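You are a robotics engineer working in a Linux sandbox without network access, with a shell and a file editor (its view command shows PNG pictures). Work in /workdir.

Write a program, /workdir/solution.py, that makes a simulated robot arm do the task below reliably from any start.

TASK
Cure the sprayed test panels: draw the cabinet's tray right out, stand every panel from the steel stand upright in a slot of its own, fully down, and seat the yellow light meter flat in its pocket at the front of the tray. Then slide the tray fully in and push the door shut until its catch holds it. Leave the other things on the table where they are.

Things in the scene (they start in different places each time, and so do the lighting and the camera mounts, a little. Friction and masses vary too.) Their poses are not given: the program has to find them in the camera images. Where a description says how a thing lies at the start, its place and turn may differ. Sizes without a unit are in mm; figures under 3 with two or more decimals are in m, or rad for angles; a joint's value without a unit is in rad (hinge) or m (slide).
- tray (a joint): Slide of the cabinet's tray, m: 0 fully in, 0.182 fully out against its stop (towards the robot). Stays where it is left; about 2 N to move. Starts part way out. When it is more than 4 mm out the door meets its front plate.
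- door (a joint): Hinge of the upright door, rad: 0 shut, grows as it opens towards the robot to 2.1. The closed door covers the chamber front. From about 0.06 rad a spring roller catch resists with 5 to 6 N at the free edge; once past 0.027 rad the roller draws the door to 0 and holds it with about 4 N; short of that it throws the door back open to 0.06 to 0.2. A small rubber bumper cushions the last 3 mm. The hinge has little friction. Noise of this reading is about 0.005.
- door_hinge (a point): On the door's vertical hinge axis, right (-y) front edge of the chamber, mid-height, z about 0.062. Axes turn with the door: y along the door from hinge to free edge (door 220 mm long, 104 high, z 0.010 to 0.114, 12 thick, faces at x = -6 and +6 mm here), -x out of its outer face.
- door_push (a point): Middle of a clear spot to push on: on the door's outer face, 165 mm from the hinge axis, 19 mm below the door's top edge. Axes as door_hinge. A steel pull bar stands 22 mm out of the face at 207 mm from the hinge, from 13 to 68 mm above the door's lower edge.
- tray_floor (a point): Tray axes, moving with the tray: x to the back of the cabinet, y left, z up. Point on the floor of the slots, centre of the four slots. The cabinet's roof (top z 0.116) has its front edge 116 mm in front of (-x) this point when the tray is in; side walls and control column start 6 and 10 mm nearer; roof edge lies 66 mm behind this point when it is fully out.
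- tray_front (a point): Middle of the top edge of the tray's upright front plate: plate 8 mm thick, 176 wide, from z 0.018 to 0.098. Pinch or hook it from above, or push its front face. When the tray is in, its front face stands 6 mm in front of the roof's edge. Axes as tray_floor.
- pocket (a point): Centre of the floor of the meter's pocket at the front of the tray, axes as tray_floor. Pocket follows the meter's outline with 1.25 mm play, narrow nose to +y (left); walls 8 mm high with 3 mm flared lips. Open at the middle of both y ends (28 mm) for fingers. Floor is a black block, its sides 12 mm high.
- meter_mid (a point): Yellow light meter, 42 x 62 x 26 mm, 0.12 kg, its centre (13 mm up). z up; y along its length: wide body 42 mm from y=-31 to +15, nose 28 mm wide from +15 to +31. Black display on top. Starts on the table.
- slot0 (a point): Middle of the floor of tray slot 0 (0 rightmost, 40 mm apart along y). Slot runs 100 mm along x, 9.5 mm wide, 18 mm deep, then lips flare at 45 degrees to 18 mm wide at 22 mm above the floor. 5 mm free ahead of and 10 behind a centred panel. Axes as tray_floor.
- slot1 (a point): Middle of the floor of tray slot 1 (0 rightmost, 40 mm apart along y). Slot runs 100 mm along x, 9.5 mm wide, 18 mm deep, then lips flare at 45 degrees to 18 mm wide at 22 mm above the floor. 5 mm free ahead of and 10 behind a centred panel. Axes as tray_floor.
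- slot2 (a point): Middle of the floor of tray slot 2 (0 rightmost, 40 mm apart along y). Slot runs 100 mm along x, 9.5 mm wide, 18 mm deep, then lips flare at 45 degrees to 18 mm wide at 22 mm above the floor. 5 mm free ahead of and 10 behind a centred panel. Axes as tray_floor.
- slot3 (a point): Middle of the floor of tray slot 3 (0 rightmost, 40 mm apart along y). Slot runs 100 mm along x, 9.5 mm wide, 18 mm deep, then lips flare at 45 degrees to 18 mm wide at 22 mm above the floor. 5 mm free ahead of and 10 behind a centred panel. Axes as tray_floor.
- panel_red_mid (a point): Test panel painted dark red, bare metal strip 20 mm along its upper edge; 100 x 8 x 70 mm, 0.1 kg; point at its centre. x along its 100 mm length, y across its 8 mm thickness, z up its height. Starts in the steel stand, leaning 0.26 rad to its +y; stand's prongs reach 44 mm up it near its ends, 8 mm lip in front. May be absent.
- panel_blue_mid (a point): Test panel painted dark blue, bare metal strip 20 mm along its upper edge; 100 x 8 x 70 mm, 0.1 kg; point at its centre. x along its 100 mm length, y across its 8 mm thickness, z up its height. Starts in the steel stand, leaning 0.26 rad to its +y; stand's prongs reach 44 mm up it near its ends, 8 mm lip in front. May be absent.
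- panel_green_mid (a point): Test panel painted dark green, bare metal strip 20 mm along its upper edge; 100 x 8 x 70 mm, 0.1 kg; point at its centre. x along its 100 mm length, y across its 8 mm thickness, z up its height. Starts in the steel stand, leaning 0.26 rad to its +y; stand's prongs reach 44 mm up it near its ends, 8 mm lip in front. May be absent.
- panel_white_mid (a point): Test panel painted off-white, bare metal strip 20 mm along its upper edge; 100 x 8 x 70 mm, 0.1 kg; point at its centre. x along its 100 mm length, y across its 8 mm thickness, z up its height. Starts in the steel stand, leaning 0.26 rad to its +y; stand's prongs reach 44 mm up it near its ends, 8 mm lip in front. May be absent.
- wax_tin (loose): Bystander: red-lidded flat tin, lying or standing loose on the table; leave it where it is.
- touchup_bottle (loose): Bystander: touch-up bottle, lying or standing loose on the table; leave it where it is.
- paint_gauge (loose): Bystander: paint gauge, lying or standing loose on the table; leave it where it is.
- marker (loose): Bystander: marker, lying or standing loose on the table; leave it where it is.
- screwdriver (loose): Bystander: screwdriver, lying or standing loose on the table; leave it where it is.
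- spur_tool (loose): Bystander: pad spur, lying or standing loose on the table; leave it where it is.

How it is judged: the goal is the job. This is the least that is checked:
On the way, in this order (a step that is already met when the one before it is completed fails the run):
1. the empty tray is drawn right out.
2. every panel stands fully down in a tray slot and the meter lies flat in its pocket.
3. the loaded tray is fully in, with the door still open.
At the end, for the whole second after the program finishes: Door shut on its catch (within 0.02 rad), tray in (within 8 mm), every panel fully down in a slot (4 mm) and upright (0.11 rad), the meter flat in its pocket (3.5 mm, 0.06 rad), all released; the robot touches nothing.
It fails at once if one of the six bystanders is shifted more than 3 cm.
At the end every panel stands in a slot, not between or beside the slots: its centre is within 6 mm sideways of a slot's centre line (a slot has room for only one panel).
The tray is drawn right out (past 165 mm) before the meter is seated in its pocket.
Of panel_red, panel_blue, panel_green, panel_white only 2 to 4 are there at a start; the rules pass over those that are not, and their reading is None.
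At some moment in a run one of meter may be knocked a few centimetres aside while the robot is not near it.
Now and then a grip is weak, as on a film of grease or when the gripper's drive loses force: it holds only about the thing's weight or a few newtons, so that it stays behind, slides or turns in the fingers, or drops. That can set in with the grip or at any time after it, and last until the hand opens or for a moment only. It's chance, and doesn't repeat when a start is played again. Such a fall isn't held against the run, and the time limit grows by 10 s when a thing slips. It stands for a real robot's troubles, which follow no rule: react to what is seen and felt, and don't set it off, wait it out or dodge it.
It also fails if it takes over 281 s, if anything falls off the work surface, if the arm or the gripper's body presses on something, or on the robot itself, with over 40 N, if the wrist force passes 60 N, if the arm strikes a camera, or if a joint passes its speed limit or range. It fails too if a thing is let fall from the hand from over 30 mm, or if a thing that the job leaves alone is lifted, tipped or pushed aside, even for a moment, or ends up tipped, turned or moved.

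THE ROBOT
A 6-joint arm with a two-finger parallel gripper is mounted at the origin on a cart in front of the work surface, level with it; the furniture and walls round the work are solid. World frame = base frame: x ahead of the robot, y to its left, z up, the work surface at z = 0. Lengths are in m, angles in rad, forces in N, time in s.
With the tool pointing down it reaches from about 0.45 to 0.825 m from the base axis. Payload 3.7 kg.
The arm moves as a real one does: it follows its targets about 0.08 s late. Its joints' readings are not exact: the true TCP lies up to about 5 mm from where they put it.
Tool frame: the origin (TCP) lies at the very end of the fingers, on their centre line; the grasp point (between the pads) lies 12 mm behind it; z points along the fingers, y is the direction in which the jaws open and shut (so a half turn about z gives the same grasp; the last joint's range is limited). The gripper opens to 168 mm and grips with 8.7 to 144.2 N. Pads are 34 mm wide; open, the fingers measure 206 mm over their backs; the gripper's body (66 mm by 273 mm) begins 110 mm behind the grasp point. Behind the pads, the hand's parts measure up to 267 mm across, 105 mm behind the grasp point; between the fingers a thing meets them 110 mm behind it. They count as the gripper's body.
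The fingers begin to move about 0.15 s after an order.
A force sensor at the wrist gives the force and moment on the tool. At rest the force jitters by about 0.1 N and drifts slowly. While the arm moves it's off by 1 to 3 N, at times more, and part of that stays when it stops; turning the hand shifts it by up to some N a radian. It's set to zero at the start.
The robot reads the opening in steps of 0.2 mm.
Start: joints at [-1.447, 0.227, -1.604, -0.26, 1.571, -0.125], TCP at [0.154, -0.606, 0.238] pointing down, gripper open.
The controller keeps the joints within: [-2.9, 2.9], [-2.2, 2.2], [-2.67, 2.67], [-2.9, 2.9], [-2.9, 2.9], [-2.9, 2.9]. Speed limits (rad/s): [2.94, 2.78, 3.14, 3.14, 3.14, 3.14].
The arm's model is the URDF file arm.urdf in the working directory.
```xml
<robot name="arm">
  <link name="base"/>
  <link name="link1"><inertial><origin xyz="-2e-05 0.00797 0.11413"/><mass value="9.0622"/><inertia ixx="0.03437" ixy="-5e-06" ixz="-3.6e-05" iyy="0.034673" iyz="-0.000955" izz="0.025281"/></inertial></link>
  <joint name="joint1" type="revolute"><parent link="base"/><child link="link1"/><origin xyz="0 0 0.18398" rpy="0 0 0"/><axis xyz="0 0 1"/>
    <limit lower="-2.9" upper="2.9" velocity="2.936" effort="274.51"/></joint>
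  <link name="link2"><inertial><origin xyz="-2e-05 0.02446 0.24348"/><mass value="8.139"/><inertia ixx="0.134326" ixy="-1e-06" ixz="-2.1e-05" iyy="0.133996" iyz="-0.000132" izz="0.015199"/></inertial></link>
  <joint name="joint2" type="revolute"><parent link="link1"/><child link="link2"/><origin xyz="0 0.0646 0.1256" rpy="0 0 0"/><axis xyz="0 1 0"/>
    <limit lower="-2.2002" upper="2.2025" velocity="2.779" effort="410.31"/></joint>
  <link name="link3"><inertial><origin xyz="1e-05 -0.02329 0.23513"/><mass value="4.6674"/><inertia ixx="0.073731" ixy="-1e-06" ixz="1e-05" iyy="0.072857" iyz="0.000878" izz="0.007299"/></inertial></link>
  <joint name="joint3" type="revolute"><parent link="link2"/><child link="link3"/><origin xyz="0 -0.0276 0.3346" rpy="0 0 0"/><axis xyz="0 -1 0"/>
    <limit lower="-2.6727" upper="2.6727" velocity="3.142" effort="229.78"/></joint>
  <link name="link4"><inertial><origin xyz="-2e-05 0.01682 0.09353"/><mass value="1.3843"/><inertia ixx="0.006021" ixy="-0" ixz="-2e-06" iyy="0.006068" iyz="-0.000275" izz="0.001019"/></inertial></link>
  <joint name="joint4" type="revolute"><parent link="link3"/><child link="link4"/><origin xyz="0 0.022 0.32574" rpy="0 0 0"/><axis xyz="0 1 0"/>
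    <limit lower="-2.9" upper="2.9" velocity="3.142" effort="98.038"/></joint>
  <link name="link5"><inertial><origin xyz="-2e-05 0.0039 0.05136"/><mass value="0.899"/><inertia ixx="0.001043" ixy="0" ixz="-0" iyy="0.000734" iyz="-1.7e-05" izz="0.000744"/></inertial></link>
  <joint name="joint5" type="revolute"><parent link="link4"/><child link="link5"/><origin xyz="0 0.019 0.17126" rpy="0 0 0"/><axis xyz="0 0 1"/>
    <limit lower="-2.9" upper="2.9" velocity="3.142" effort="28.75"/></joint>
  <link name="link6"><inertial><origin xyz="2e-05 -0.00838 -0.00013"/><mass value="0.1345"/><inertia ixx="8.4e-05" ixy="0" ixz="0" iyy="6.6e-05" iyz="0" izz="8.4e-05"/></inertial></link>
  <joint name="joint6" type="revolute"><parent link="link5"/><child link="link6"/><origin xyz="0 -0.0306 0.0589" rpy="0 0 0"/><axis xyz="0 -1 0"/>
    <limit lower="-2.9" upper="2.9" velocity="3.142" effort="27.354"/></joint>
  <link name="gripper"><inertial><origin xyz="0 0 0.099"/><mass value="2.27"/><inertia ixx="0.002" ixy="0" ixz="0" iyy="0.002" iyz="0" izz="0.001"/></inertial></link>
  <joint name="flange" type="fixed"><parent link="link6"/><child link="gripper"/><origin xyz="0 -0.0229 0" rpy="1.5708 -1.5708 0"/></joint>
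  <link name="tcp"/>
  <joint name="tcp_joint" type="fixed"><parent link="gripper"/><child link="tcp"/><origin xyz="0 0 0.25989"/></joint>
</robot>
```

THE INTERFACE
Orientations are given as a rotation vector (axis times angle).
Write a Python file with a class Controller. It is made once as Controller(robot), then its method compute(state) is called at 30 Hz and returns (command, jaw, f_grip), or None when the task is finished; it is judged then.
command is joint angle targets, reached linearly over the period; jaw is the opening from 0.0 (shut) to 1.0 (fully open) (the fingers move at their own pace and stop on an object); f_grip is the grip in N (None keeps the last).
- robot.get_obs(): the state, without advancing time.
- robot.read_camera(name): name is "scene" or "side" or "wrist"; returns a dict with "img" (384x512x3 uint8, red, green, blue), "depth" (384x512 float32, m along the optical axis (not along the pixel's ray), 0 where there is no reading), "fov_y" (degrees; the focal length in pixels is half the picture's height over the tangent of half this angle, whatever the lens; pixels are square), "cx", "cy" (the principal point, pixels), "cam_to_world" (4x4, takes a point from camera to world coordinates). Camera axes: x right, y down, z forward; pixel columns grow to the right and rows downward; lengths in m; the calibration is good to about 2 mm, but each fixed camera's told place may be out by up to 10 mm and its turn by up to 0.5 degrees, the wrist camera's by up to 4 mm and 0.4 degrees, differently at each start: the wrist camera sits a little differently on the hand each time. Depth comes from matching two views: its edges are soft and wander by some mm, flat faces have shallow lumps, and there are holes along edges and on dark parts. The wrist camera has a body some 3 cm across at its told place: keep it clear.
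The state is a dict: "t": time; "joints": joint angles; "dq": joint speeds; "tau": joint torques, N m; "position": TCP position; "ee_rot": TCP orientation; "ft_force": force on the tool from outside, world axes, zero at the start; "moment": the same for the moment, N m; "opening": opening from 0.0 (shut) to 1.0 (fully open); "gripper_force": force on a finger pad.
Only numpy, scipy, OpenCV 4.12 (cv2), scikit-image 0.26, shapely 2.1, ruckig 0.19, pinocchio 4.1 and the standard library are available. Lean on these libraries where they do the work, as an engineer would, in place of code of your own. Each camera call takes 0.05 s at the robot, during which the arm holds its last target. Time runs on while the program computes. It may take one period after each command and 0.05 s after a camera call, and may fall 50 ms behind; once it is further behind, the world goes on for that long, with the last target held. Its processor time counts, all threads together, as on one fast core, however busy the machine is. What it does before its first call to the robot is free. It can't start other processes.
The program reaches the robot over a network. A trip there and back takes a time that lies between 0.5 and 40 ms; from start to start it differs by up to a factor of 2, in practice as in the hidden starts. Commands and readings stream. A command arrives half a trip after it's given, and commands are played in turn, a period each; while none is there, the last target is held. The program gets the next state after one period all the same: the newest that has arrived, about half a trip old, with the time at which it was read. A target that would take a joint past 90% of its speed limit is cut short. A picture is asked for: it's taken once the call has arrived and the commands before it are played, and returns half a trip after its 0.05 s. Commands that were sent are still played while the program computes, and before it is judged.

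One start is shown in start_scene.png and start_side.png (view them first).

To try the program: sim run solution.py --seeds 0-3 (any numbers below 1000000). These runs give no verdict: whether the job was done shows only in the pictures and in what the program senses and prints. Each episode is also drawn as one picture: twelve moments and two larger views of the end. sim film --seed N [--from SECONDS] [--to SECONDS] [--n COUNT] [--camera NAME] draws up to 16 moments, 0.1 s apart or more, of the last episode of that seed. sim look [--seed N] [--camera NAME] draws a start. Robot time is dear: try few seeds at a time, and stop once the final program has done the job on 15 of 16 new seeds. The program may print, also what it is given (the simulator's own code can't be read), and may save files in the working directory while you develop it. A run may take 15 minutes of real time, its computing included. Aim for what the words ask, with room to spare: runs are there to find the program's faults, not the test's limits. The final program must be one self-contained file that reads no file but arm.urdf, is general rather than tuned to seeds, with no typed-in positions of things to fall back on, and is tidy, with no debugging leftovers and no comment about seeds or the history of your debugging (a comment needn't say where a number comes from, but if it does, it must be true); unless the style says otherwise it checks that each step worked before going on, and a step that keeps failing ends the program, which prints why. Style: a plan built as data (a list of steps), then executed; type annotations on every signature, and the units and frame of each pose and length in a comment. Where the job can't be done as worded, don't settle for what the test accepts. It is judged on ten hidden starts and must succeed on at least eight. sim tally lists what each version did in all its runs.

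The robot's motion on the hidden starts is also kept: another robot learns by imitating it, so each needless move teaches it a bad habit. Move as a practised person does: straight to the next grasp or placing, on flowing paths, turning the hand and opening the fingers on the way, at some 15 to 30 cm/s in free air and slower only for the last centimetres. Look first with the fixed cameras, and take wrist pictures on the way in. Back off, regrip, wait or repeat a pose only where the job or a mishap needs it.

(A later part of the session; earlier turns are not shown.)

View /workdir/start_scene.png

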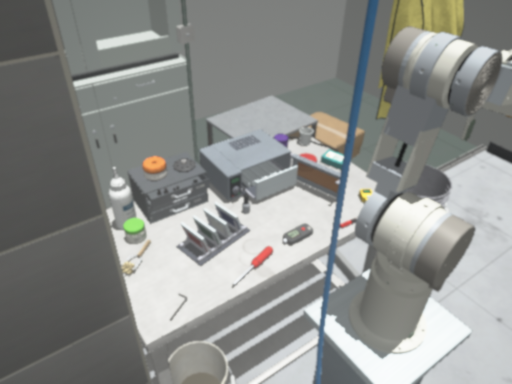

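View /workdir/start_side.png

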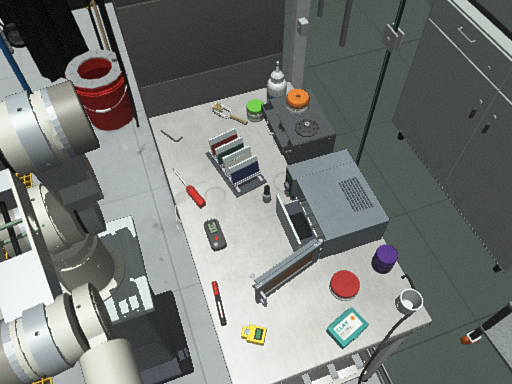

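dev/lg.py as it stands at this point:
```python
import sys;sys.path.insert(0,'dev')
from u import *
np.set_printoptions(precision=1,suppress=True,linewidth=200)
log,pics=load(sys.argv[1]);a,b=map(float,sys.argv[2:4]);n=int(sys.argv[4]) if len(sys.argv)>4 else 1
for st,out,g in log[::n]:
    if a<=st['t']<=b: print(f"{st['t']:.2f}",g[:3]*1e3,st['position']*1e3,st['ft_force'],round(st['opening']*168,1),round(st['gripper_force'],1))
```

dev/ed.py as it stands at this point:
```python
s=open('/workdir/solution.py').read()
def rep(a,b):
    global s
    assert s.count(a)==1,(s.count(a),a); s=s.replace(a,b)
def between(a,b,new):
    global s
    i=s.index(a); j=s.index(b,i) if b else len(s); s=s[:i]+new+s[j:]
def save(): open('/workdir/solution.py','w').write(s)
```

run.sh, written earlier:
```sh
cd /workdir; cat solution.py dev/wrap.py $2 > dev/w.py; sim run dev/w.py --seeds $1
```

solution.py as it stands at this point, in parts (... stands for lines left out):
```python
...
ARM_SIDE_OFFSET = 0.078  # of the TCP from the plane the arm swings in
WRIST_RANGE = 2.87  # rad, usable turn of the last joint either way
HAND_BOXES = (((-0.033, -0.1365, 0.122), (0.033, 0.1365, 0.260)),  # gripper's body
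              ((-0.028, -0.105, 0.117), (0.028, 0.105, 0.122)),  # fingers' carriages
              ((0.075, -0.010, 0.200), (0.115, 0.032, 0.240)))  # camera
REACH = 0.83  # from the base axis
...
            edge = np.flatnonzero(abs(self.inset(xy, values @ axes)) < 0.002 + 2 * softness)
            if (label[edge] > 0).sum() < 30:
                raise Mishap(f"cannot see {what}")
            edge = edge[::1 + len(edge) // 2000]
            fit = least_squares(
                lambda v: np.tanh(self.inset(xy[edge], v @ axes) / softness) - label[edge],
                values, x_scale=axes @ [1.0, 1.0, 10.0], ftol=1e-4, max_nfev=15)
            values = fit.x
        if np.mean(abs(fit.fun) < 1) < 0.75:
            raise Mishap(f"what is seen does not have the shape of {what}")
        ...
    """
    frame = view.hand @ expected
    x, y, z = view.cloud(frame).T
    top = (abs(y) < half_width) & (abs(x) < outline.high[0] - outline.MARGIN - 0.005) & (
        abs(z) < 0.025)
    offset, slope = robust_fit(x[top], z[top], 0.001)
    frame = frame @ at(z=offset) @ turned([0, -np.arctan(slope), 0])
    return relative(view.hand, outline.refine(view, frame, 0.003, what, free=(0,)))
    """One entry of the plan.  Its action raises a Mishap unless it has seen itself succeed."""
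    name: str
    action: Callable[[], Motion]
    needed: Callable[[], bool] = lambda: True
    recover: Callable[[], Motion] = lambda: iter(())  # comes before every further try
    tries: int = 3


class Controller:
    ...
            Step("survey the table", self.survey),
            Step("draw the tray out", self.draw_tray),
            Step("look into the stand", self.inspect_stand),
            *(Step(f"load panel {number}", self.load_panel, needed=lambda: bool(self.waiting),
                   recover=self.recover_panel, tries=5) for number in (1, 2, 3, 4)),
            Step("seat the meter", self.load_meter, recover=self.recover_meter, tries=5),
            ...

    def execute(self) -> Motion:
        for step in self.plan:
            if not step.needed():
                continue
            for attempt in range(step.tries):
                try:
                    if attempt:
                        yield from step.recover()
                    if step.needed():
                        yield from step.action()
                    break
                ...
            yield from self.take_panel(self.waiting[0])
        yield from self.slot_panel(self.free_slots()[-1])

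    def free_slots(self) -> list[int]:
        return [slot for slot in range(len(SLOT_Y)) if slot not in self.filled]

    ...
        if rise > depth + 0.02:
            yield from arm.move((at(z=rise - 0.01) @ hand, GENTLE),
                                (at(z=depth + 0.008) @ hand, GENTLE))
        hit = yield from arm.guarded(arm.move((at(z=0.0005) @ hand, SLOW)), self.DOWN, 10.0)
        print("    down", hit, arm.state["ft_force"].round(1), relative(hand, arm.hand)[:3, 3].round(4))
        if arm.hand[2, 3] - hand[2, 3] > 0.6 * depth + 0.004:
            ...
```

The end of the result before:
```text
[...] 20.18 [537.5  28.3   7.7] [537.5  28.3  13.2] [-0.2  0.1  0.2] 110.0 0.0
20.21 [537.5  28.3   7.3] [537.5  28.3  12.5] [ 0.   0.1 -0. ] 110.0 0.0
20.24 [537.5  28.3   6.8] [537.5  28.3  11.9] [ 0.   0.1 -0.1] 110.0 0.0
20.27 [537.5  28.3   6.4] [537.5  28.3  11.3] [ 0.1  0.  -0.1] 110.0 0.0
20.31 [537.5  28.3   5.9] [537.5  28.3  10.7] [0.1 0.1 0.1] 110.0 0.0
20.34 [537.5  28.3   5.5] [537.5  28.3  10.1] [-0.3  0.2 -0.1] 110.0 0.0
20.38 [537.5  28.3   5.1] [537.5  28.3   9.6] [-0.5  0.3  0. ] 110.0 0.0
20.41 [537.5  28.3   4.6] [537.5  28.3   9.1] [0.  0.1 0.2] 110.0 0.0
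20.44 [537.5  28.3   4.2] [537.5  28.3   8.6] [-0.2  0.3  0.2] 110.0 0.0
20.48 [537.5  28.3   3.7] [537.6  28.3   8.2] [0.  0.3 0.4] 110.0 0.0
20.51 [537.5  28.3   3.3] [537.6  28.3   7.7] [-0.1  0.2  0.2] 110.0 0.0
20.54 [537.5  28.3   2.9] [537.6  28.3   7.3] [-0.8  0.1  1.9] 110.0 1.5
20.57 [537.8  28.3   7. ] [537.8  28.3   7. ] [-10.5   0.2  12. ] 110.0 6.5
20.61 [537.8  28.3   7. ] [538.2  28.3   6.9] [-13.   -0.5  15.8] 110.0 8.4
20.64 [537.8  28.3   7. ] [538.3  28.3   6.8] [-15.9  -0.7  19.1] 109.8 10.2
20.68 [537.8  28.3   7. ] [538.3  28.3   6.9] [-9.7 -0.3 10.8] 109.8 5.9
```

```bash
cd /workdir && sed -n 1150,1310p solution.py; sed -n 336,345p solution.py; cat dev/sh.py dev/u.py; ls pics | tail -20
```

```bash
cd /workdir && python - <<'E'
import sys;sys.path.insert(0,'dev')
from u import *
log,pics=load('27232')
for i,p in enumerate(pics): print(i,p['name'],round(p['st']['t'],1),p['st']['position'].round(3))
E
sim tally | tail -30
```

```text
                    return grasp, across, goal
        raise Mishap("there is no room to pick the fallen panel up")

    def move_lying(self, panel: Frame, grasp: Frame, size: float, goal: Frame) -> Motion:
        """Take a lying panel `size` m across with the hand at `grasp` (its frame) to `goal`."""
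        arm = self.arm
        hand, release = panel @ grasp, goal @ grasp
        yield from arm.cross(hand @ at(z=0.05), self.CLEAR_Z + 0.03, size + 0.01, BRISK)
        yield from arm.tick(8)
        yield from arm.lower((hand @ at(z=0.012), SLOW), (hand, SLOW / 3))
        yield from arm.pinch(size, "the fallen panel")
        arm.load, arm.grip = "the panel", 2 * FIRM_GRIP
        yield from arm.move((at(z=0.02) @ hand, SLOW))
        yield from arm.cross(at(z=0.015) @ release, ROOF_Z + 0.09, speed=BRISK)
        yield from arm.settle()
        yield from arm.guarded(arm.move((release, SLOW / 3)), self.DOWN, 6.0)
        yield from arm.release(size + 0.02)
        yield from arm.move((arm.target @ at(z=0.06), GENTLE))

    # Meter ----------------------------------------------------------------------------------

    def load_meter(self) -> Motion:
        if not self.arm.load:
            yield from self.take_meter()
        yield from self.pocket_meter()

    def take_meter(self) -> Motion:
        """Grip the meter by its ends, with its nose on the side that suits the pocket."""
        meter = find_meter(self.overview()) if self.meter is None else self.meter
        print("    meter far", meter[:3,3].round(4), round(yaw_of(meter),3), wrist_turn(meter))
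        if abs(wrist_turn(meter)) > WRIST_RANGE - 0.03:
            meter = yield from self.turn_meter(meter)
        yield from self.grip_meter(meter, at(z=-METER_GRIP_DEPTH), METER_LENGTH)

    def turn_meter(self, meter: Frame) -> Generator[None, None, Frame]:
        """Turn the meter on the spot out of the headings that the last joint cannot reach."""
        side = np.sign(wrist_turn(meter))
        across = at(0.0, -0.008, -METER_GRIP_DEPTH, -side * np.pi / 2)  # the hand, meter frame
        meter = yield from self.grip_meter(meter, across, METER_WIDTH)
        result = at(*meter[:3, 3], neutral_yaw(meter) + side * (WRIST_RANGE - 0.25))
        yield from self.arm.move((at(z=0.005) @ meter @ across, GENTLE),
                                 (at(z=0.005) @ result @ across, GENTLE))
        yield from self.set_down(result @ across, 0.0)
        yield from self.arm.release(METER_WIDTH + self.PLAY)
        return result

    def grip_meter(self, meter: Frame, grasp: Frame, size: float) -> Generator[None, None, Frame]:
        """Look closely at the meter and grip it `size` m across; `grasp` is in the meter frame."""
        arm = self.arm
        jaw = size + self.PLAY + 0.004
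        above = within_wrist_range(at(*meter[:3, 3], yaw_of(meter)) @ grasp @ at(z=0.06))
        by_door = door_sidestep(door_frame(self.cabinet, self.door), above, jaw, 0.035).any()
        if by_door or above[2, 3] > self.CLEAR_Z - 0.05:
            above = at_height(above, max(above[2, 3], self.CLEAR_Z))
        far = np.linalg.norm((above - arm.target)[:2, 3]) > 0.03
        view = yield from self.look_from(above, self.CLEAR_Z + 0.005 if far else above[2, 3], jaw)
        meter = locate_meter(view)
        with suppress(Mishap):
            self.door = door_angle(view, self.cabinet)
        print("    meter near", meter[:3,3].round(4), round(yaw_of(meter),3), by_door, self.door)
        hand = within_wrist_range(meter @ grasp)
        aside = at(*door_sidestep(door_frame(self.cabinet, self.door), hand, jaw, 0.005))
        print("    aside", aside[:2, 3])
        start = at_height(aside @ hand, above[2, 3])
        if aside[:2, 3].any() or np.abs(start - above).max() > 0.15 or np.abs(start - above)[:3, 3].max() > 0.02:
            yield from arm.move((start, BRISK))
            yield from arm.tick(8)
        over = hand @ at(z=METER_GRIP_DEPTH + 0.018)
        if aside[:2, 3].any():  # the back of a finger eases the door out of the way
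            yield from arm.lower((aside @ over, BRISK), (over, SLOW))
        yield from arm.lower((over, BRISK), (hand, GENTLE))
        yield from arm.pinch(size, "the meter")
        arm.load, arm.grip = "the meter", FIRM_GRIP
        return meter

    def pocket_meter(self) -> Motion:
        """Carry the held meter to its pocket, lay it in, and check the whole load."""
        arm = self.arm
        seat = at(POCKET_X, 0.0, POCKET_FLOOR_Z + METER_HEIGHT)  # the meter, in the tray frame
        view = yield from self.look_from(self.tray @ seat @ at(z=0.07 - METER_GRIP_DEPTH),
                                         self.CLEAR_Z + 0.025)
        self.tray = locate_slots(view, self.tray)
        self.door = door_angle(view, self.cabinet)
        held = held_pose(view, METER, at(z=METER_GRIP_DEPTH), 0.015, "the meter in the hand")
        print("    held", to_vector(at(0.5) @ held).round(4), relative(self.cabinet, self.tray)[0,3].round(4), "door", self.door)
        yield from self.set_down(self.tray @ seat @ at(z=METER_RELIEF) @ np.linalg.inv(held),
                                 POCKET_LIP_Z - POCKET_FLOOR_Z)
        yield from arm.release(METER_LENGTH + self.PLAY)
        view = self.look()
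        if not meter_seated(view, self.tray):
            raise Mishap("the meter is not flat in its pocket")
        [panel_seated(view, self.tray, slot) for slot in self.filled]

    def recover_meter(self) -> Motion:
        """Find the meter again, under the hand or else from afar."""
        if self.arm.load:
            return
        self.meter = None
        view = yield from self.look_from(at_height(self.arm.target, 0.17), 0.17,
                                         METER_LENGTH + self.PLAY)
        with suppress(Mishap):
            self.meter = find_meter(view)

    # Tray, in, and door ---------------------------------------------------------------------

    def push_tray(self) -> Motion:
        """Push the front plate with the shut fingers until the tray meets its inner stop."""
        arm = self.arm
        push = at(PLATE_X - PLATE_THICKNESS / 2 - FINGER_HALF_WIDTH, 0.0, PLATE_Z - 0.016)  # tray
        home = self.cabinet @ at(TRAY_TRAVEL)
        yield from arm.cross(self.tray @ at(-0.010) @ push, self.CLEAR_Z - 0.005, 0.0, BRISK)
        stuck = yield from arm.guarded(
            arm.move((self.tray @ at(0.005) @ push, SLOW), (home @ at(-0.003) @ push, BRISK)),
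            home[:3, 0], 25.0, settle=False)
        if not stuck:
            yield from arm.creep(home @ at(0.005) @ push, home[:3, 0])
        self.tray = self.cabinet @ at(relative(self.cabinet @ push, arm.hand)[0, 3])
        print("    stop", relative(home @ push, arm.hand)[:3, 3].round(4))
        yield from arm.move((arm.target @ at(-0.012), GENTLE))
        if relative(home, self.tray)[0, 3] < -0.003:
            raise Mishap("the tray stuck before it was in")

    def shut_door(self) -> Motion:
        """Swing the door shut with the back of the fingers, and press it into its catch."""
        arm = self.arm
        push = at(-DOOR_HALF_THICKNESS - FINGER_THICKNESS, DOOR_PUSH_Y, DOOR_PUSH_Z, -np.pi / 2)

        def pushing(angle: float) -> Frame:
            """Hand pose at which it touches the door when that is `angle` rad open."""
            return door_frame(self.cabinet, angle) @ push

        yield from arm.cross(pushing(self.door + 0.11), self.CLEAR_Z + 0.005)
        yield from arm.move(*((pushing(angle), BRISK * min(1.0, 0.2 + 2.5 * angle,
                                                           0.4 + 3.0 * abs(self.door - angle)))
                              for angle in np.linspace(self.door + 0.1, 0.08, 24)))
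        inward = self.cabinet[:3, 0]
        if not (yield from arm.guarded(arm.move((pushing(0.02), 0.016)), inward, 38.0, False)):
            yield from self.press_home(pushing(0.0), inward)
        yield from arm.move((pushing(0.0) @ at(0.0, -0.02), GENTLE))
        view = yield from self.look_from(pushing(0.0) @ at(0.0, -0.04, 0.045), 0.0)
        self.door = door_angle(view, self.cabinet)
        print("    door", self.door)
        if self.door > 0.018:
            raise Mishap("the catch did not take the door")

    def press_home(self, shut: Frame, inward: Array) -> Motion:
        """Creep on over the catch's roller, to the hand pose `shut` or until the bumper is felt."""
        arm = self.arm
        least = np.inf  # N, lowest resistance so far
        for _ in chain(arm.move((at(*0.005 * inward) @ shut, CREEP)), arm.settle()):
            yield
            force = -arm.state["ft_force"] @ inward  # N
            gap = (shut - arm.hand)[:3, 3] @ inward  # m
            least = min(least, force) if gap < 0.004 else force
            if gap < -0.001 or force > min(least + 4.0, 38.0):
                break
        print("    door", least, force, gap)
        arm.halt()

    def refine(self, view: View, guess: Frame, doubt: float, what: str,
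               free: Sequence[int] = (0, 1, 2)) -> Frame:
        """Best frame near `guess`, which may be `doubt` m out; `free` picks from (x, y, yaw)."""
        xy, label = view.crossings(guess, self.band, self.low, self.high)
        axes = np.eye(3)[list(free)]
        values = np.zeros(len(axes))
        for softness in (doubt, 0.0015):
            edge = np.flatnonzero(abs(self.inset(xy, values @ axes)) < 0.002 + 2 * softness)
            if (label[edge] > 0).sum() < 30:
import sys;sys.path.insert(0,'dev')
from u import *
ims=[]
for a in sys.argv[1:]:
    k,i=a.split(':');log,pics=load(k);c=pics[int(i)];print([(p['name'][0],round(p['st']['t'],1)) for p in pics])
    ims.append(cv2.resize(c['img'][...,::-1],None,fx=2,fy=2,interpolation=cv2.INTER_CUBIC))
if len(ims)%2: ims.append(ims[0]*0)
cv2.imwrite('pics/m.png',np.vstack([np.hstack(ims[i:i+2]) for i in range(0,len(ims),2)]))
import pickle,numpy as np,cv2
def cloud(c):
    h,w=c['depth'].shape; f=h/2/np.tan(np.radians(c['fov_y'])/2)
    v,u=np.mgrid[:h,:w]; z=c['depth']
    P=np.stack([(u-c['cx'])/f*z,(v-c['cy'])/f*z,z],-1)
    T=c['cam_to_world']; return P@T[:3,:3].T+T[:3,3], z>0
def ortho(P,col,x0,x1,y0,y1,res,r=1):
    W=int((y1-y0)/res);H=int((x1-x0)/res)
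    im=np.zeros((H,W,3),np.uint8)
    o=np.argsort(P[:,2]);P=P[o];col=col[o]
    i=((x1-P[:,0])/res).astype(int);j=((y1-P[:,1])/res).astype(int)
    m=(i>=r)&(i<H-r)&(j>=r)&(j<W-r);i=i[m];j=j[m];col=col[m]
    I=(i[:,None]+np.repeat(np.arange(-r,r+1),2*r+1)).ravel();J=(j[:,None]+np.tile(np.arange(-r,r+1),2*r+1)).ravel()
    im[I,J]=np.repeat(col,(2*r+1)**2,0)
    return im
def hcol(z,lo=-0.01,hi=0.14): return cv2.applyColorMap(np.clip((z-lo)/(hi-lo)*255,0,255).astype(np.uint8).reshape(-1,1),cv2.COLORMAP_TURBO).reshape(-1,3)
def load(k):
    log=[];pics=[]
    with open(f'/workdir/data/r{k}.pkl','rb') as f:
        while True:
            try:b=pickle.load(f)
            except EOFError:break
            (pics if isinstance(b,dict) else log).append(b)
    return log,pics
film_40_22.png
film_40_24.png
film_40_26.png
film_43_20.png
film_43_24.png
film_43_25.png
film_9_0.png
look_1.png
look_2.png
look_3.png
look_4.png
look_5.png
look_6.png
look_7.png
look_8.png
m.png
m1.png
part_0_0.png
part_1_0.png
part_2_24.png
```

```text
0 wrist 0.0 [ 0.154 -0.606  0.238]
1 side 0.0 [ 0.154 -0.606  0.238]
2 wrist 3.2 [ 0.576 -0.111  0.135]
3 wrist 6.5 [ 0.464 -0.112  0.08 ]
4 wrist 8.4 [0.493 0.202 0.135]
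5 wrist 12.2 [0.428 0.131 0.213]
6 wrist 17.0 [ 0.477 -0.034  0.212]
7 wrist 23.1 [0.439 0.024 0.211]
8 wrist 29.3 [0.44  0.011 0.211]
version 1, dev/cap.py: 8 runs, on seeds 0-7; peak wrist force 0 N, highest fall 0 mm, largest shift of a thing to be left alone 0 mm
version 2, dev/s1.py: 1 runs, on seeds 0; peak wrist force 4 N, highest fall 0 mm, largest shift of a thing to be left alone 0 mm
version 3, dev/s2.py: 1 runs, on seeds 0; peak wrist force 59 N, highest fall 0 mm, largest shift of a thing to be left alone 0 mm
version 4, dev/w.py: 1 runs, on seeds 0; peak wrist force 64 N, highest fall 0 mm, largest shift of a thing to be left alone 0 mm
version 5, dev/w.py: 1 runs, on seeds 0; peak wrist force 62 N, highest fall 0 mm, largest shift of a thing to be left alone 0 mm
version 6, dev/w.py: 4 runs, on seeds 1-4; peak wrist force 67 N, highest fall 0 mm, largest shift of a thing to be left alone 0 mm
version 7, dev/w.py: 4 runs, on seeds 1,4-6; peak wrist force 28 N, highest fall 0 mm, largest shift of a thing to be left alone 0 mm
version 8, dev/w.py: 8 runs, on seeds 7-14; peak wrist force 64 N, highest fall 0 mm, largest shift of a thing to be left alone 0 mm
version 9, dev/w.py: 8 runs, on seeds 20-27; peak wrist force 20 N, highest fall 98 mm, largest shift of a thing to be left alone 0 mm
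version 10, dev/w.py: 4 runs, on seeds 20,22,24,26; peak wrist force 65 N, highest fall 101 mm, largest shift of a thing to be left alone 0 mm
version 11, dev/w.py: 3 runs, on seeds 20,24-25; peak wrist force 24 N, highest fall 87 mm, largest shift of a thing to be left alone 0 mm
The program as it stands hasn't run.
```

```bash
cd /workdir && python dev/sh.py 27232:5 27232:6; python dev/lg.py 27232 20.5 21.5 | head -20; cat dev/t13.py
```

View /workdir/pics/m.png

```text
[('w', 0.0), ('s', 0.0), ('w', 3.2), ('w', 6.5), ('w', 8.4), ('w', 12.2), ('w', 17.0), ('w', 23.1), ('w', 29.3)]
[('w', 0.0), ('s', 0.0), ('w', 3.2), ('w', 6.5), ('w', 8.4), ('w', 12.2), ('w', 17.0), ('w', 23.1), ('w', 29.3)]
20.51 [537.5  28.3   3.3] [537.6  28.3   7.7] [-0.1  0.2  0.2] 110.0 0.0
20.54 [537.5  28.3   2.9] [537.6  28.3   7.3] [-0.8  0.1  1.9] 110.0 1.5
20.57 [537.8  28.3   7. ] [537.8  28.3   7. ] [-10.5   0.2  12. ] 110.0 6.5
20.61 [537.8  28.3   7. ] [538.2  28.3   6.9] [-13.   -0.5  15.8] 110.0 8.4
20.64 [537.8  28.3   7. ] [538.3  28.3   6.8] [-15.9  -0.7  19.1] 109.8 10.2
20.68 [537.8  28.3   7. ] [538.3  28.3   6.9] [-9.7 -0.3 10.8] 109.8 5.9
20.71 [537.8  28.3   7. ] [538.4  28.3   7. ] [-3.7 -0.2  4.8] 110.0 2.4
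20.74 [537.8  28.3   7. ] [538.3  28.3   7.1] [-2.7 -0.4  4.1] 110.0 2.0
20.77 [537.8  28.3   7. ] [538.3  28.3   7.1] [-2.4 -0.4  3.9] 110.0 2.0
20.81 [537.8  28.3   7. ] [538.3  28.3   7.1] [-2.3 -0.4  4.6] 110.0 2.3
20.84 [537.8  28.3   7. ] [538.2  28.3   7. ] [-2.2 -0.5  5.5] 110.0 2.7
20.88 [537.8  28.3   7. ] [538.2  28.3   7. ] [-2.  -0.5  5.9] 110.0 2.9
20.91 [537.8  28.3   7. ] [538.2  28.3   7. ] [-1.8 -0.6  5.4] 110.0 2.7
20.94 [537.8  28.3   7. ] [538.2  28.3   7.1] [-1.6 -0.6  5.1] 110.0 2.5
20.98 [537.8  28.3   7. ] [538.2  28.3   7.1] [-1.4 -0.4  4.9] 110.0 2.5
21.01 [537.8  28.3   7. ] [538.2  28.3   7.1] [-1.2 -0.6  5.4] 110.0 2.6
21.04 [537.8  28.3   7. ] [538.2  28.3   7.1] [-1.  -0.6  5.3] 110.0 2.6
21.07 [537.8  28.3   7. ] [538.2  28.3   7.1] [-0.9 -0.5  4.9] 110.0 2.4
21.11 [537.8  28.3   7. ] [538.2  28.3   7.1] [-0.7 -0.5  5.1] 110.0 2.5
21.14 [537.8  28.3  16.4] [538.2  28.3   7.1] [-0.1 -0.6  5.5] 110.0 2.6
from t11 import *
ims=[]
for k,i in ((29057,5),(29057,6),(27743,5),(27743,6),(30244,5),(28413,5),(28811,-2),(27232,-2),(29294,-2)):
    log,pics=load(k);pics.insert(i+1 if i>0 else len(pics),pics[1]);r=R();c=Controller(r);c.arm.sense(log[0][0]);r.p={'wrist':pics[0],'side':pics[1]};list(c.survey())
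    V=lambda p:c.wrist.view(p,p['st']['opening']*.168);c.cabinet=locate_cabinet(V(pics[2]),c.cabinet,.008)
    p=pics[i if i>0 else -3];v=V(p);c.arm.trail.clear();c.arm.sense(p['st']);place=(v.hand@at(.08))[:2,3]
    smooth = cv2.GaussianBlur(v.heights, (0, 0), 1.5);slopes = np.dstack(np.gradient(smooth))
    bend = np.linalg.norm(cv2.morphologyEx(slopes, cv2.MORPH_GRADIENT, np.ones((5, 5))), axis=-1)
    ims.append(hcol((bend/(0.0004 + 0.25 * np.linalg.norm(slopes, axis=-1))).ravel(),0,1).reshape(384,512,3)[:290])
    t=time.process_time();L=find_lying(v,place);print(k,i,None if L is None else L[:3,3])
    if L is not None:
        try: g,size,goal=c.plan_rescue(v,L);print('  ',to_vector(L@g),size,to_vector(goal@g),goal[2,2].round(1),time.process_time()-t)
        except Mishap as e:print(e,time.process_time()-t)
cv2.imwrite('pics/m.png',np.vstack([np.hstack(ims[i:i+3]) for i in range(0,9,3)]))
```

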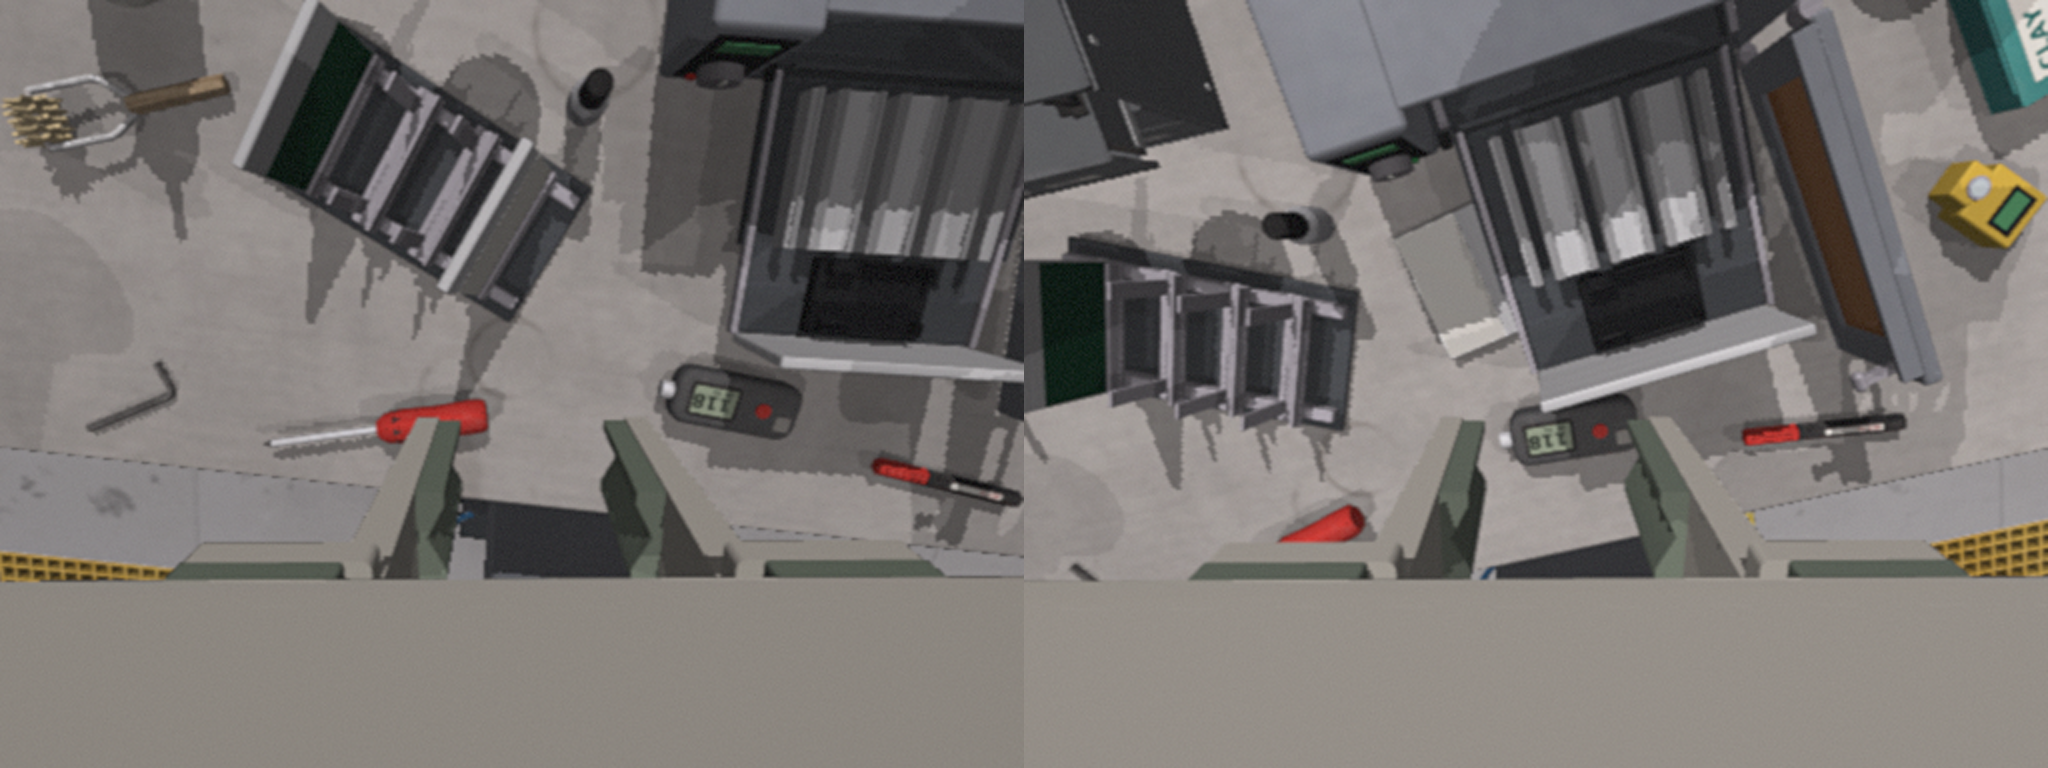

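```bash
cd /workdir && cp solution.py dev/solution_dbg.py && python - <<'E'
import sys,re;sys.path.insert(0,'dev')
import ed
from ed import rep,between,save
ed.s=re.sub(r'^ *print\("    .*\n','',ed.s,flags=re.M)
rep("((-0.028, -0.105, 0.117), (0.028, 0.105, 0.122)),  # fingers' carriages","((-0.028, -0.105, 0.106), (0.028, 0.105, 0.122)),  # fingers' roots")
rep("hit = yield from arm.guarded","yield from arm.guarded")
rep("""        view = self.look()
        if not meter_seated(view, self.tray):
            raise Mishap("the meter is not flat in its pocket")
        [panel_seated(view, self.tray, slot) for slot in self.filled]
""","""        if not meter_seated(self.look(), self.tray):
            raise Mishap("the meter is not flat in its pocket")
""")
rep("Carry the held meter to its pocket, lay it in, and check the whole load.","Carry the held meter to its pocket, lay it in and let go.")
between("        start = at_height(aside @ hand, above[2, 3])","        over = hand @","""        start = at_height(aside @ hand, above[2, 3])
        change = abs(to_vector(start) - to_vector(above))  # m and rad
        if aside[:2, 3].any() or change[:3].max() > 0.02 or change[3:].max() > 0.15:
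            yield from arm.move((start, BRISK))  # too much to make up on the way down
            yield from arm.tick(8)
""")
rep("""        values = np.zeros(len(axes))
        for softness in (doubt, 0.0015):
""","""        values = np.zeros(len(axes))

        def misfit(trial: Array, edge: Array, softness: float) -> Array:
            return np.tanh(self.inset(xy[edge], trial @ axes) / softness) - label[edge]

        for softness in (doubt, 0.0015):  # m
""")
between("            edge = edge[::1 + len(edge) // 2000]","            values = fit.x","""            fit = least_squares(misfit, values, x_scale=axes @ [1.0, 1.0, 10.0], ftol=1e-4,
                                max_nfev=15, args=(edge[::1 + len(edge) // 2000], softness))
""")
rep("""    needed: Callable[[], bool] = lambda: True
    recover: Callable[[], Motion] = lambda: iter(())  # comes before every further try
    tries: int = 3
""","""    needed: Callable[[], bool] | None = None  # always, if not given
    recover: Callable[[], Motion] | None = None  # comes before every further try
    tries: int = 3

    def due(self) -> bool:
        return self.needed is None or self.needed()
""")
rep("needed=lambda: bool(self.waiting),","needed=self.panels_waiting,")
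rep("            if not step.needed():","            if not step.due():")
rep("""                    if attempt:
                        yield from step.recover()
                    if step.needed():""","""                    if attempt and step.recover:
                        yield from step.recover()
                    if step.due():""")
rep("""    def free_slots(self)""","""    def panels_waiting(self) -> bool:
        return bool(self.waiting)

    def free_slots(self)""")
rep("""    top = (abs(y) < half_width) & (abs(x) < outline.high[0] - outline.MARGIN - 0.005) & (
        abs(z) < 0.025)
""","""    half_length = outline.high[0] - outline.MARGIN - 0.005  # m
    top = (abs(x) < half_length) & (abs(y) < half_width) & (abs(z) < 0.025)
""")
save()
E
awk 'length>100{print FILENAME":"FNR}' solution.py; python -m pyflakes solution.py 2>&1 | head; for n in $(grep -oE '^[A-Z_, ]+ =' solution.py | tr -d '=,' ); do c=$(grep -cw $n solution.py); [ $c -lt 2 ] && echo unused $n; done
bash dev/run.sh 7,30-32 > dev/out50.txt; cat dev/out50.txt
```

```text
seed 7: ran (53.43 s, 0.15 s of it while the program computed)
  peaks (forces smoothed over 0.04 s; joint_speed as a share of its limit): {'wrist_N': 22.94, 'joint_speed': 0.49}
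  printed:
    rec 27276
      0.3 s  survey the table: done
      6.6 s  draw the tray out: done
      8.3 s  look into the stand: done
     13.7 s  load panel 1: done
     20.0 s  load panel 2: done
     26.9 s  load panel 3: done
     34.4 s  load panel 4: done
     43.1 s  seat the meter: done
     46.6 s  slide the tray in: done
     52.1 s  shut the door: done
seed 30: ran (45.55 s, 0.24 s of it while the program computed)
  peaks (forces smoothed over 0.04 s; joint_speed as a share of its limit): {'wrist_N': 22.84, 'joint_speed': 0.41}
  printed:
    rec 27456
      0.3 s  survey the table: done
      7.0 s  draw the tray out: done
      8.7 s  look into the stand: done
     14.1 s  load panel 1: done
     20.3 s  load panel 2: done
     27.5 s  load panel 3: done
     35.1 s  seat the meter: done
     38.6 s  slide the tray in: done
     44.2 s  shut the door: done
seed 31: ran (41.2 s, 0.16 s of it while the program computed)
  peaks (forces smoothed over 0.04 s; joint_speed as a share of its limit): {'wrist_N': 24.39, 'joint_speed': 0.59}
  printed:
    rec 26203
      0.3 s  survey the table: done
      6.7 s  draw the tray out: done
      8.8 s  look into the stand: done
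     14.7 s  load panel 1: done
     22.1 s  load panel 2: done
     30.4 s  seat the meter: done
     33.9 s  slide the tray in: done
     39.8 s  shut the door: done
seed 32: ran (67.86 s, 0.23 s of it while the program computed)
  peaks (forces smoothed over 0.04 s; joint_speed as a share of its limit): {'wrist_N': 31.86, 'joint_speed': 0.68}
  printed:
    rec 30815
      0.3 s  survey the table: done
      6.5 s  draw the tray out: done
      8.5 s  look into the stand: done
     14.2 s  load panel 1: done
     21.1 s  load panel 2: done
     28.7 s  load panel 3: done
     36.9 s  load panel 4: done
     50.8 s  seat the meter: done
     54.3 s  slide the tray in: done
     59.9 s  shut the door: the catch did not take the door
     62.9 s  shut the door: the catch did not take the door
     65.9 s  shut the door: the catch did not take the door
     66.5 s  giving up: could not shut the door in 3 tries
seed 7 drawn, picture: /workdir/pics/film_47_7.png
seed 30 drawn, picture: /workdir/pics/film_47_30.png
seed 31 drawn, picture: /workdir/pics/film_47_31.png
seed 32 drawn, picture: /workdir/pics/film_47_32.png
4 run
```

View /workdir/pics/film_47_32.png

```bash
cd /workdir && python dev/lg.py 30815 56.3 60 2; python dev/sh.py 30815:-1 30815:-3
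```

View /workdir/pics/m.png

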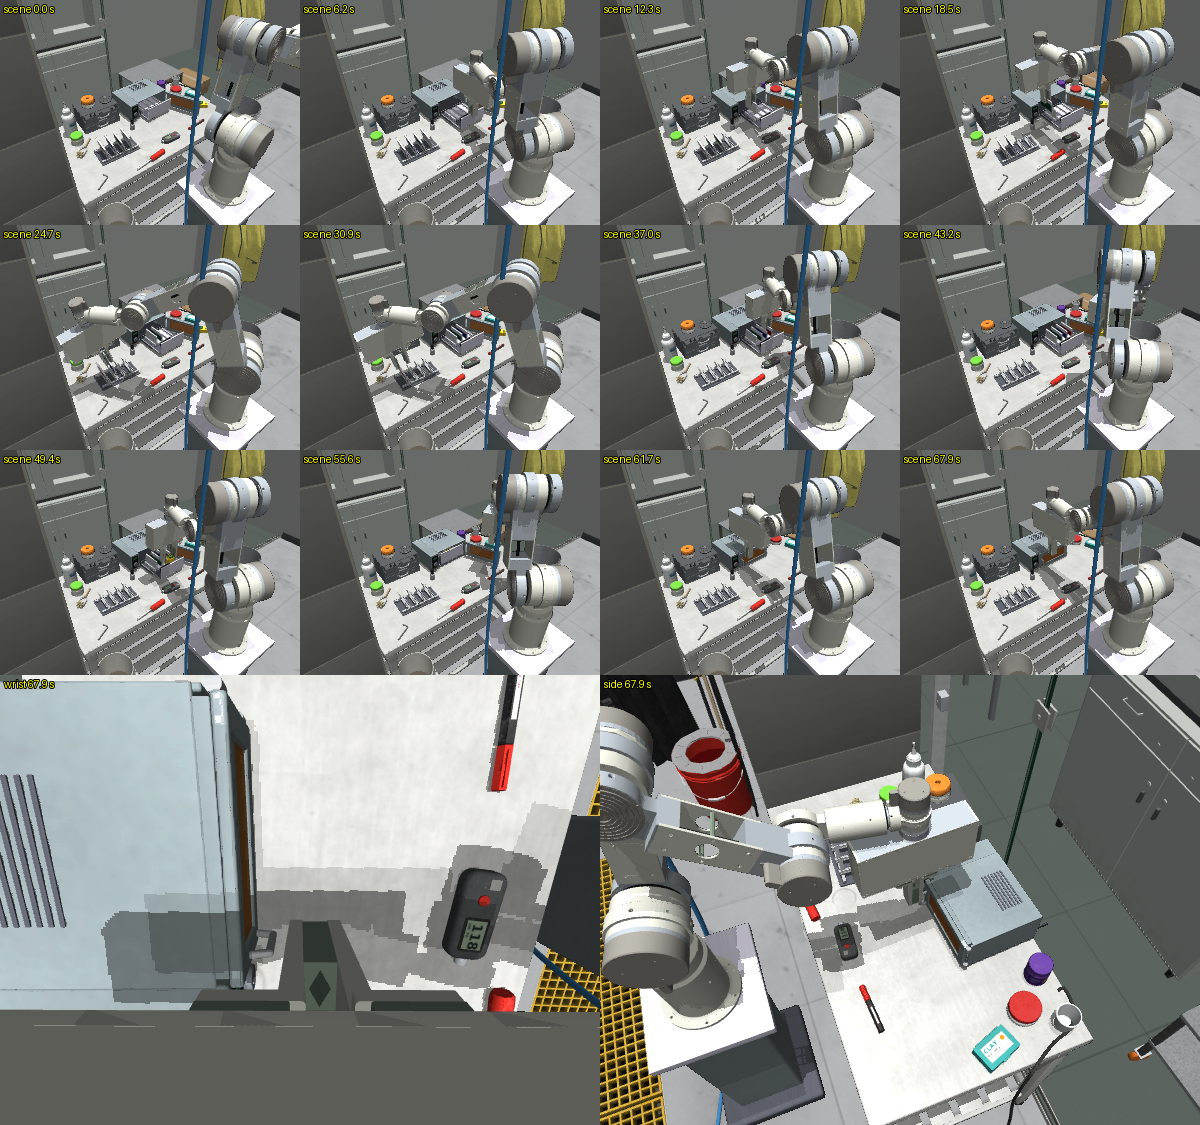

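```text
56.30 [ 470.3 -174.7   87.4] [ 480.3 -227.4   88.8] [ 1.  -0.9 -0.3] 0.4 0.3
56.37 [ 470.5 -164.    87.4] [ 477.3 -217.4   88.9] [ 0.8 -1.5 -0.3] 0.4 0.3
56.43 [ 471.4 -153.3   87.4] [ 474.9 -207.1   89. ] [-0.1 -0.4 -0.2] 0.4 0.3
56.50 [ 473.  -142.7   87.4] [ 473.1 -196.5   89.1] [-0.4 -0.9  0.1] 0.4 0.3
56.57 [ 475.3 -132.2   87.4] [ 472.1 -185.9   89.2] [ 0.3 -0.6  0.2] 0.4 0.3
56.63 [ 478.2 -121.9   87.4] [ 471.7 -175.2   89.2] [ 0.5 -0.4  0.5] 0.4 0.3
56.70 [ 481.8 -111.8   87.4] [ 472.  -164.5   89.3] [-0.2 -0.7  0.3] 0.4 0.3
56.77 [ 486.  -101.9   87.4] [ 473.  -153.9   89.3] [0.1 0.2 0.3] 0.4 0.3
56.83 [490.9 -92.3  87.4] [ 474.7 -143.3   89.3] [ 0.2 -0.8  0.1] 0.4 0.3
56.90 [496.3 -83.1  87.4] [ 477.  -132.9   89.3] [ 0.8 -1.1 -0.4] 0.4 0.3
56.97 [502.4 -74.2  87.4] [ 479.8 -122.5   89.2] [ 0.3 -0.9 -0.1] 0.4 0.3
57.03 [509.  -65.7  87.4] [ 483.1 -112.3   89.3] [-0.1 -0.9 -0.2] 0.4 0.3
57.10 [516.1 -57.7  87.4] [ 487.6 -102.5   89.5] [-0.1 -0.9 -0.8] 0.4 0.3
57.17 [523.7 -50.2  87.4] [492.5 -93.   89.6] [ 0.1 -1.  -0.2] 0.4 0.3
57.23 [531.8 -43.1  87.4] [498.  -83.8  89.6] [ 0.2 -1.   0.5] 0.4 0.3
57.30 [540.4 -36.6  87.4] [504.1 -75.   89.6] [-0.3 -0.7  1. ] 0.4 0.3
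57.37 [549.2 -30.8  87.4] [510.7 -66.6  89.6] [ 0.4 -0.9  0.3] 0.4 0.3
57.43 [557.4 -26.   87.4] [517.8 -58.6  89.6] [-0.2  0.1  0.7] 0.4 0.3
57.50 [564.8 -22.2  87.4] [525.4 -51.1  89.5] [ 0.1 -1.  -0. ] 0.4 0.3
57.57 [571.1 -19.3  87.4] [533.4 -44.2  89.5] [-0.1 -0.8  0.5] 0.4 0.3
57.63 [576.7 -17.1  87.4] [541.4 -37.9  89.4] [ 0.2 -1.3 -0.1] 0.4 0.3
57.70 [581.4 -15.3  87.4] [549.4 -32.4  89.3] [0.5 0.7 0.4] 0.4 0.2
57.77 [585.6 -13.9  87.4] [557.  -27.6  89.1] [0.  0.  0.9] 0.4 0.2
57.83 [589.7 -12.5  87.4] [564.1 -23.7  89. ] [-0.2 -0.1  0.8] 0.4 0.2
57.90 [592.2 -11.7  87.4] [570.5 -20.6  88.9] [ 0.1 -0.8  0.2] 0.4 0.2
57.97 [593.2 -11.5  87.4] [576.1 -18.1  88.9] [0.7 0.2 0.6] 0.4 0.2
58.03 [594.3 -11.2  87.4] [581.  -16.3  88.9] [ 0.3 -0.3  0.9] 0.4 0.2
58.10 [595.3 -11.   87.4] [585.1 -14.8  88.9] [-0.1 -0.3  0.5] 0.4 0.2
58.17 [596.3 -10.7  87.4] [588.4 -13.7  88.9] [-0.2 -0.1  0.4] 0.4 0.1
58.23 [597.3 -10.5  87.4] [590.9 -13.   88.9] [ 0.3 -0.9  0.4] 0.4 0.1
58.30 [598.4 -10.2  87.4] [593.  -12.3  88.8] [-3.4 -1.1  2.8] 0.4 2.1
58.37 [599.4  -9.9  87.4] [594.  -12.   88.4] [-26.1   0.5  23.5] 0.4 13.6
58.43 [600.4  -9.7  87.4] [595.  -11.7  88.3] [-16.1  -0.5  12.5] 0.4 8.0
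58.50 [601.4  -9.4  87.4] [595.9 -11.5  88.4] [-13.1  -0.1   9.4] 0.4 6.5
58.57 [602.   -9.4  87.4] [597.  -11.2  88.4] [-9.8  0.4  7.1] 0.4 5.1
58.63 [602.5  -9.3  87.4] [598.1 -11.   88.4] [-7.6  0.5  5.4] 0.4 3.9
58.70 [603.   -9.3  87.4] [599.2 -10.7  88.5] [-5.6 -0.1  3.8] 0.4 2.8
58.77 [603.6  -9.2  87.4] [600.2 -10.5  88.5] [-3.7 -0.1  2.5] 0.4 1.9
58.83 [604.1  -9.1  87.4] [601.1 -10.3  88.5] [-2.7 -0.4  2.3] 0.4 1.5
58.90 [604.6  -9.1  87.4] [602.  -10.1  88.4] [-1.8 -0.9  1.6] 0.4 0.9
58.97 [605.2  -9.   87.4] [602.6  -9.8  88.1] [-1.1 -0.6  1.2] 0.4 0.7
59.03 [595.6  -9.7  87.7] [603.   -9.7  87.8] [-18.2  -0.9  16.5] 0.4 9.4
59.10 [588.3  -9.7  87.5] [602.9  -9.7  87.8] [-13.7  -1.3  10.9] 0.4 7.3
59.17 [580.7  -9.8  96.4] [602.3  -9.5  87.8] [ 0.7 -0.2  0.5] 0.4 0.0
59.23 [572.7 -10.2 114.4] [600.4  -9.2  87.4] [ 1.1 -0.2  0.2] 0.4 0.0
59.30 [564.7 -10.5 132.4] [596.6  -8.9  87.3] [ 0.5 -0.4 -1.6] 0.4 0.0
59.37 [564.7 -10.5 132.4] [591.6  -9.   89.5] [ 0.8 -0.  -1.7] 0.4 0.0
59.43 [564.7 -10.5 132.4] [585.5  -9.2  95. ] [ 0.7  0.2 -1.8] 0.4 0.0
59.50 [564.7 -10.5 132.4] [579.9  -9.5 103.4] [-0.2 -0.2 -1. ] 0.4 0.0
59.57 [564.7 -10.5 132.4] [575.   -9.8 112.7] [-0.5 -0.2  0.4] 0.4 0.0
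59.63 [564.7 -10.5 132.4] [571.1 -10.  121.4] [-0.5 -0.5  0.7] 0.4 0.0
59.70 [564.7 -10.5 132.4] [568.4 -10.3 129.1] [-1.2 -0.   1.7] 0.4 0.0
59.77 [564.7 -10.5 132.4] [567.1 -10.5 134.4] [-0.3 -0.2  1.9] 0.4 0.0
59.83 [564.7 -10.5 132.4] [566.3 -10.5 135.8] [-0.  -0.4  1.8] 0.4 0.0
59.90 [564.7 -10.5 132.4] [565.6 -10.5 134.3] [ 0.2 -0.1  0.2] 0.4 0.0
[('w', 0.0), ('s', 0.0), ('w', 3.3), ('w', 6.5), ('w', 8.5), ('w', 12.3), ('w', 14.2), ('w', 19.3), ('w', 21.1), ('w', 26.8), ('w', 28.7), ('w', 35.0), ('w', 36.9), ('s', 36.9), ('w', 38.6), ('w', 44.7), ('w', 48.9), ('w', 50.8), ('w', 59.9), ('w', 62.9), ('w', 65.9)]
[('w', 0.0), ('s', 0.0), ('w', 3.3), ('w', 6.5), ('w', 8.5), ('w', 12.3), ('w', 14.2), ('w', 19.3), ('w', 21.1), ('w', 26.8), ('w', 28.7), ('w', 35.0), ('w', 36.9), ('s', 36.9), ('w', 38.6), ('w', 44.7), ('w', 48.9), ('w', 50.8), ('w', 59.9), ('w', 62.9), ('w', 65.9)]
```

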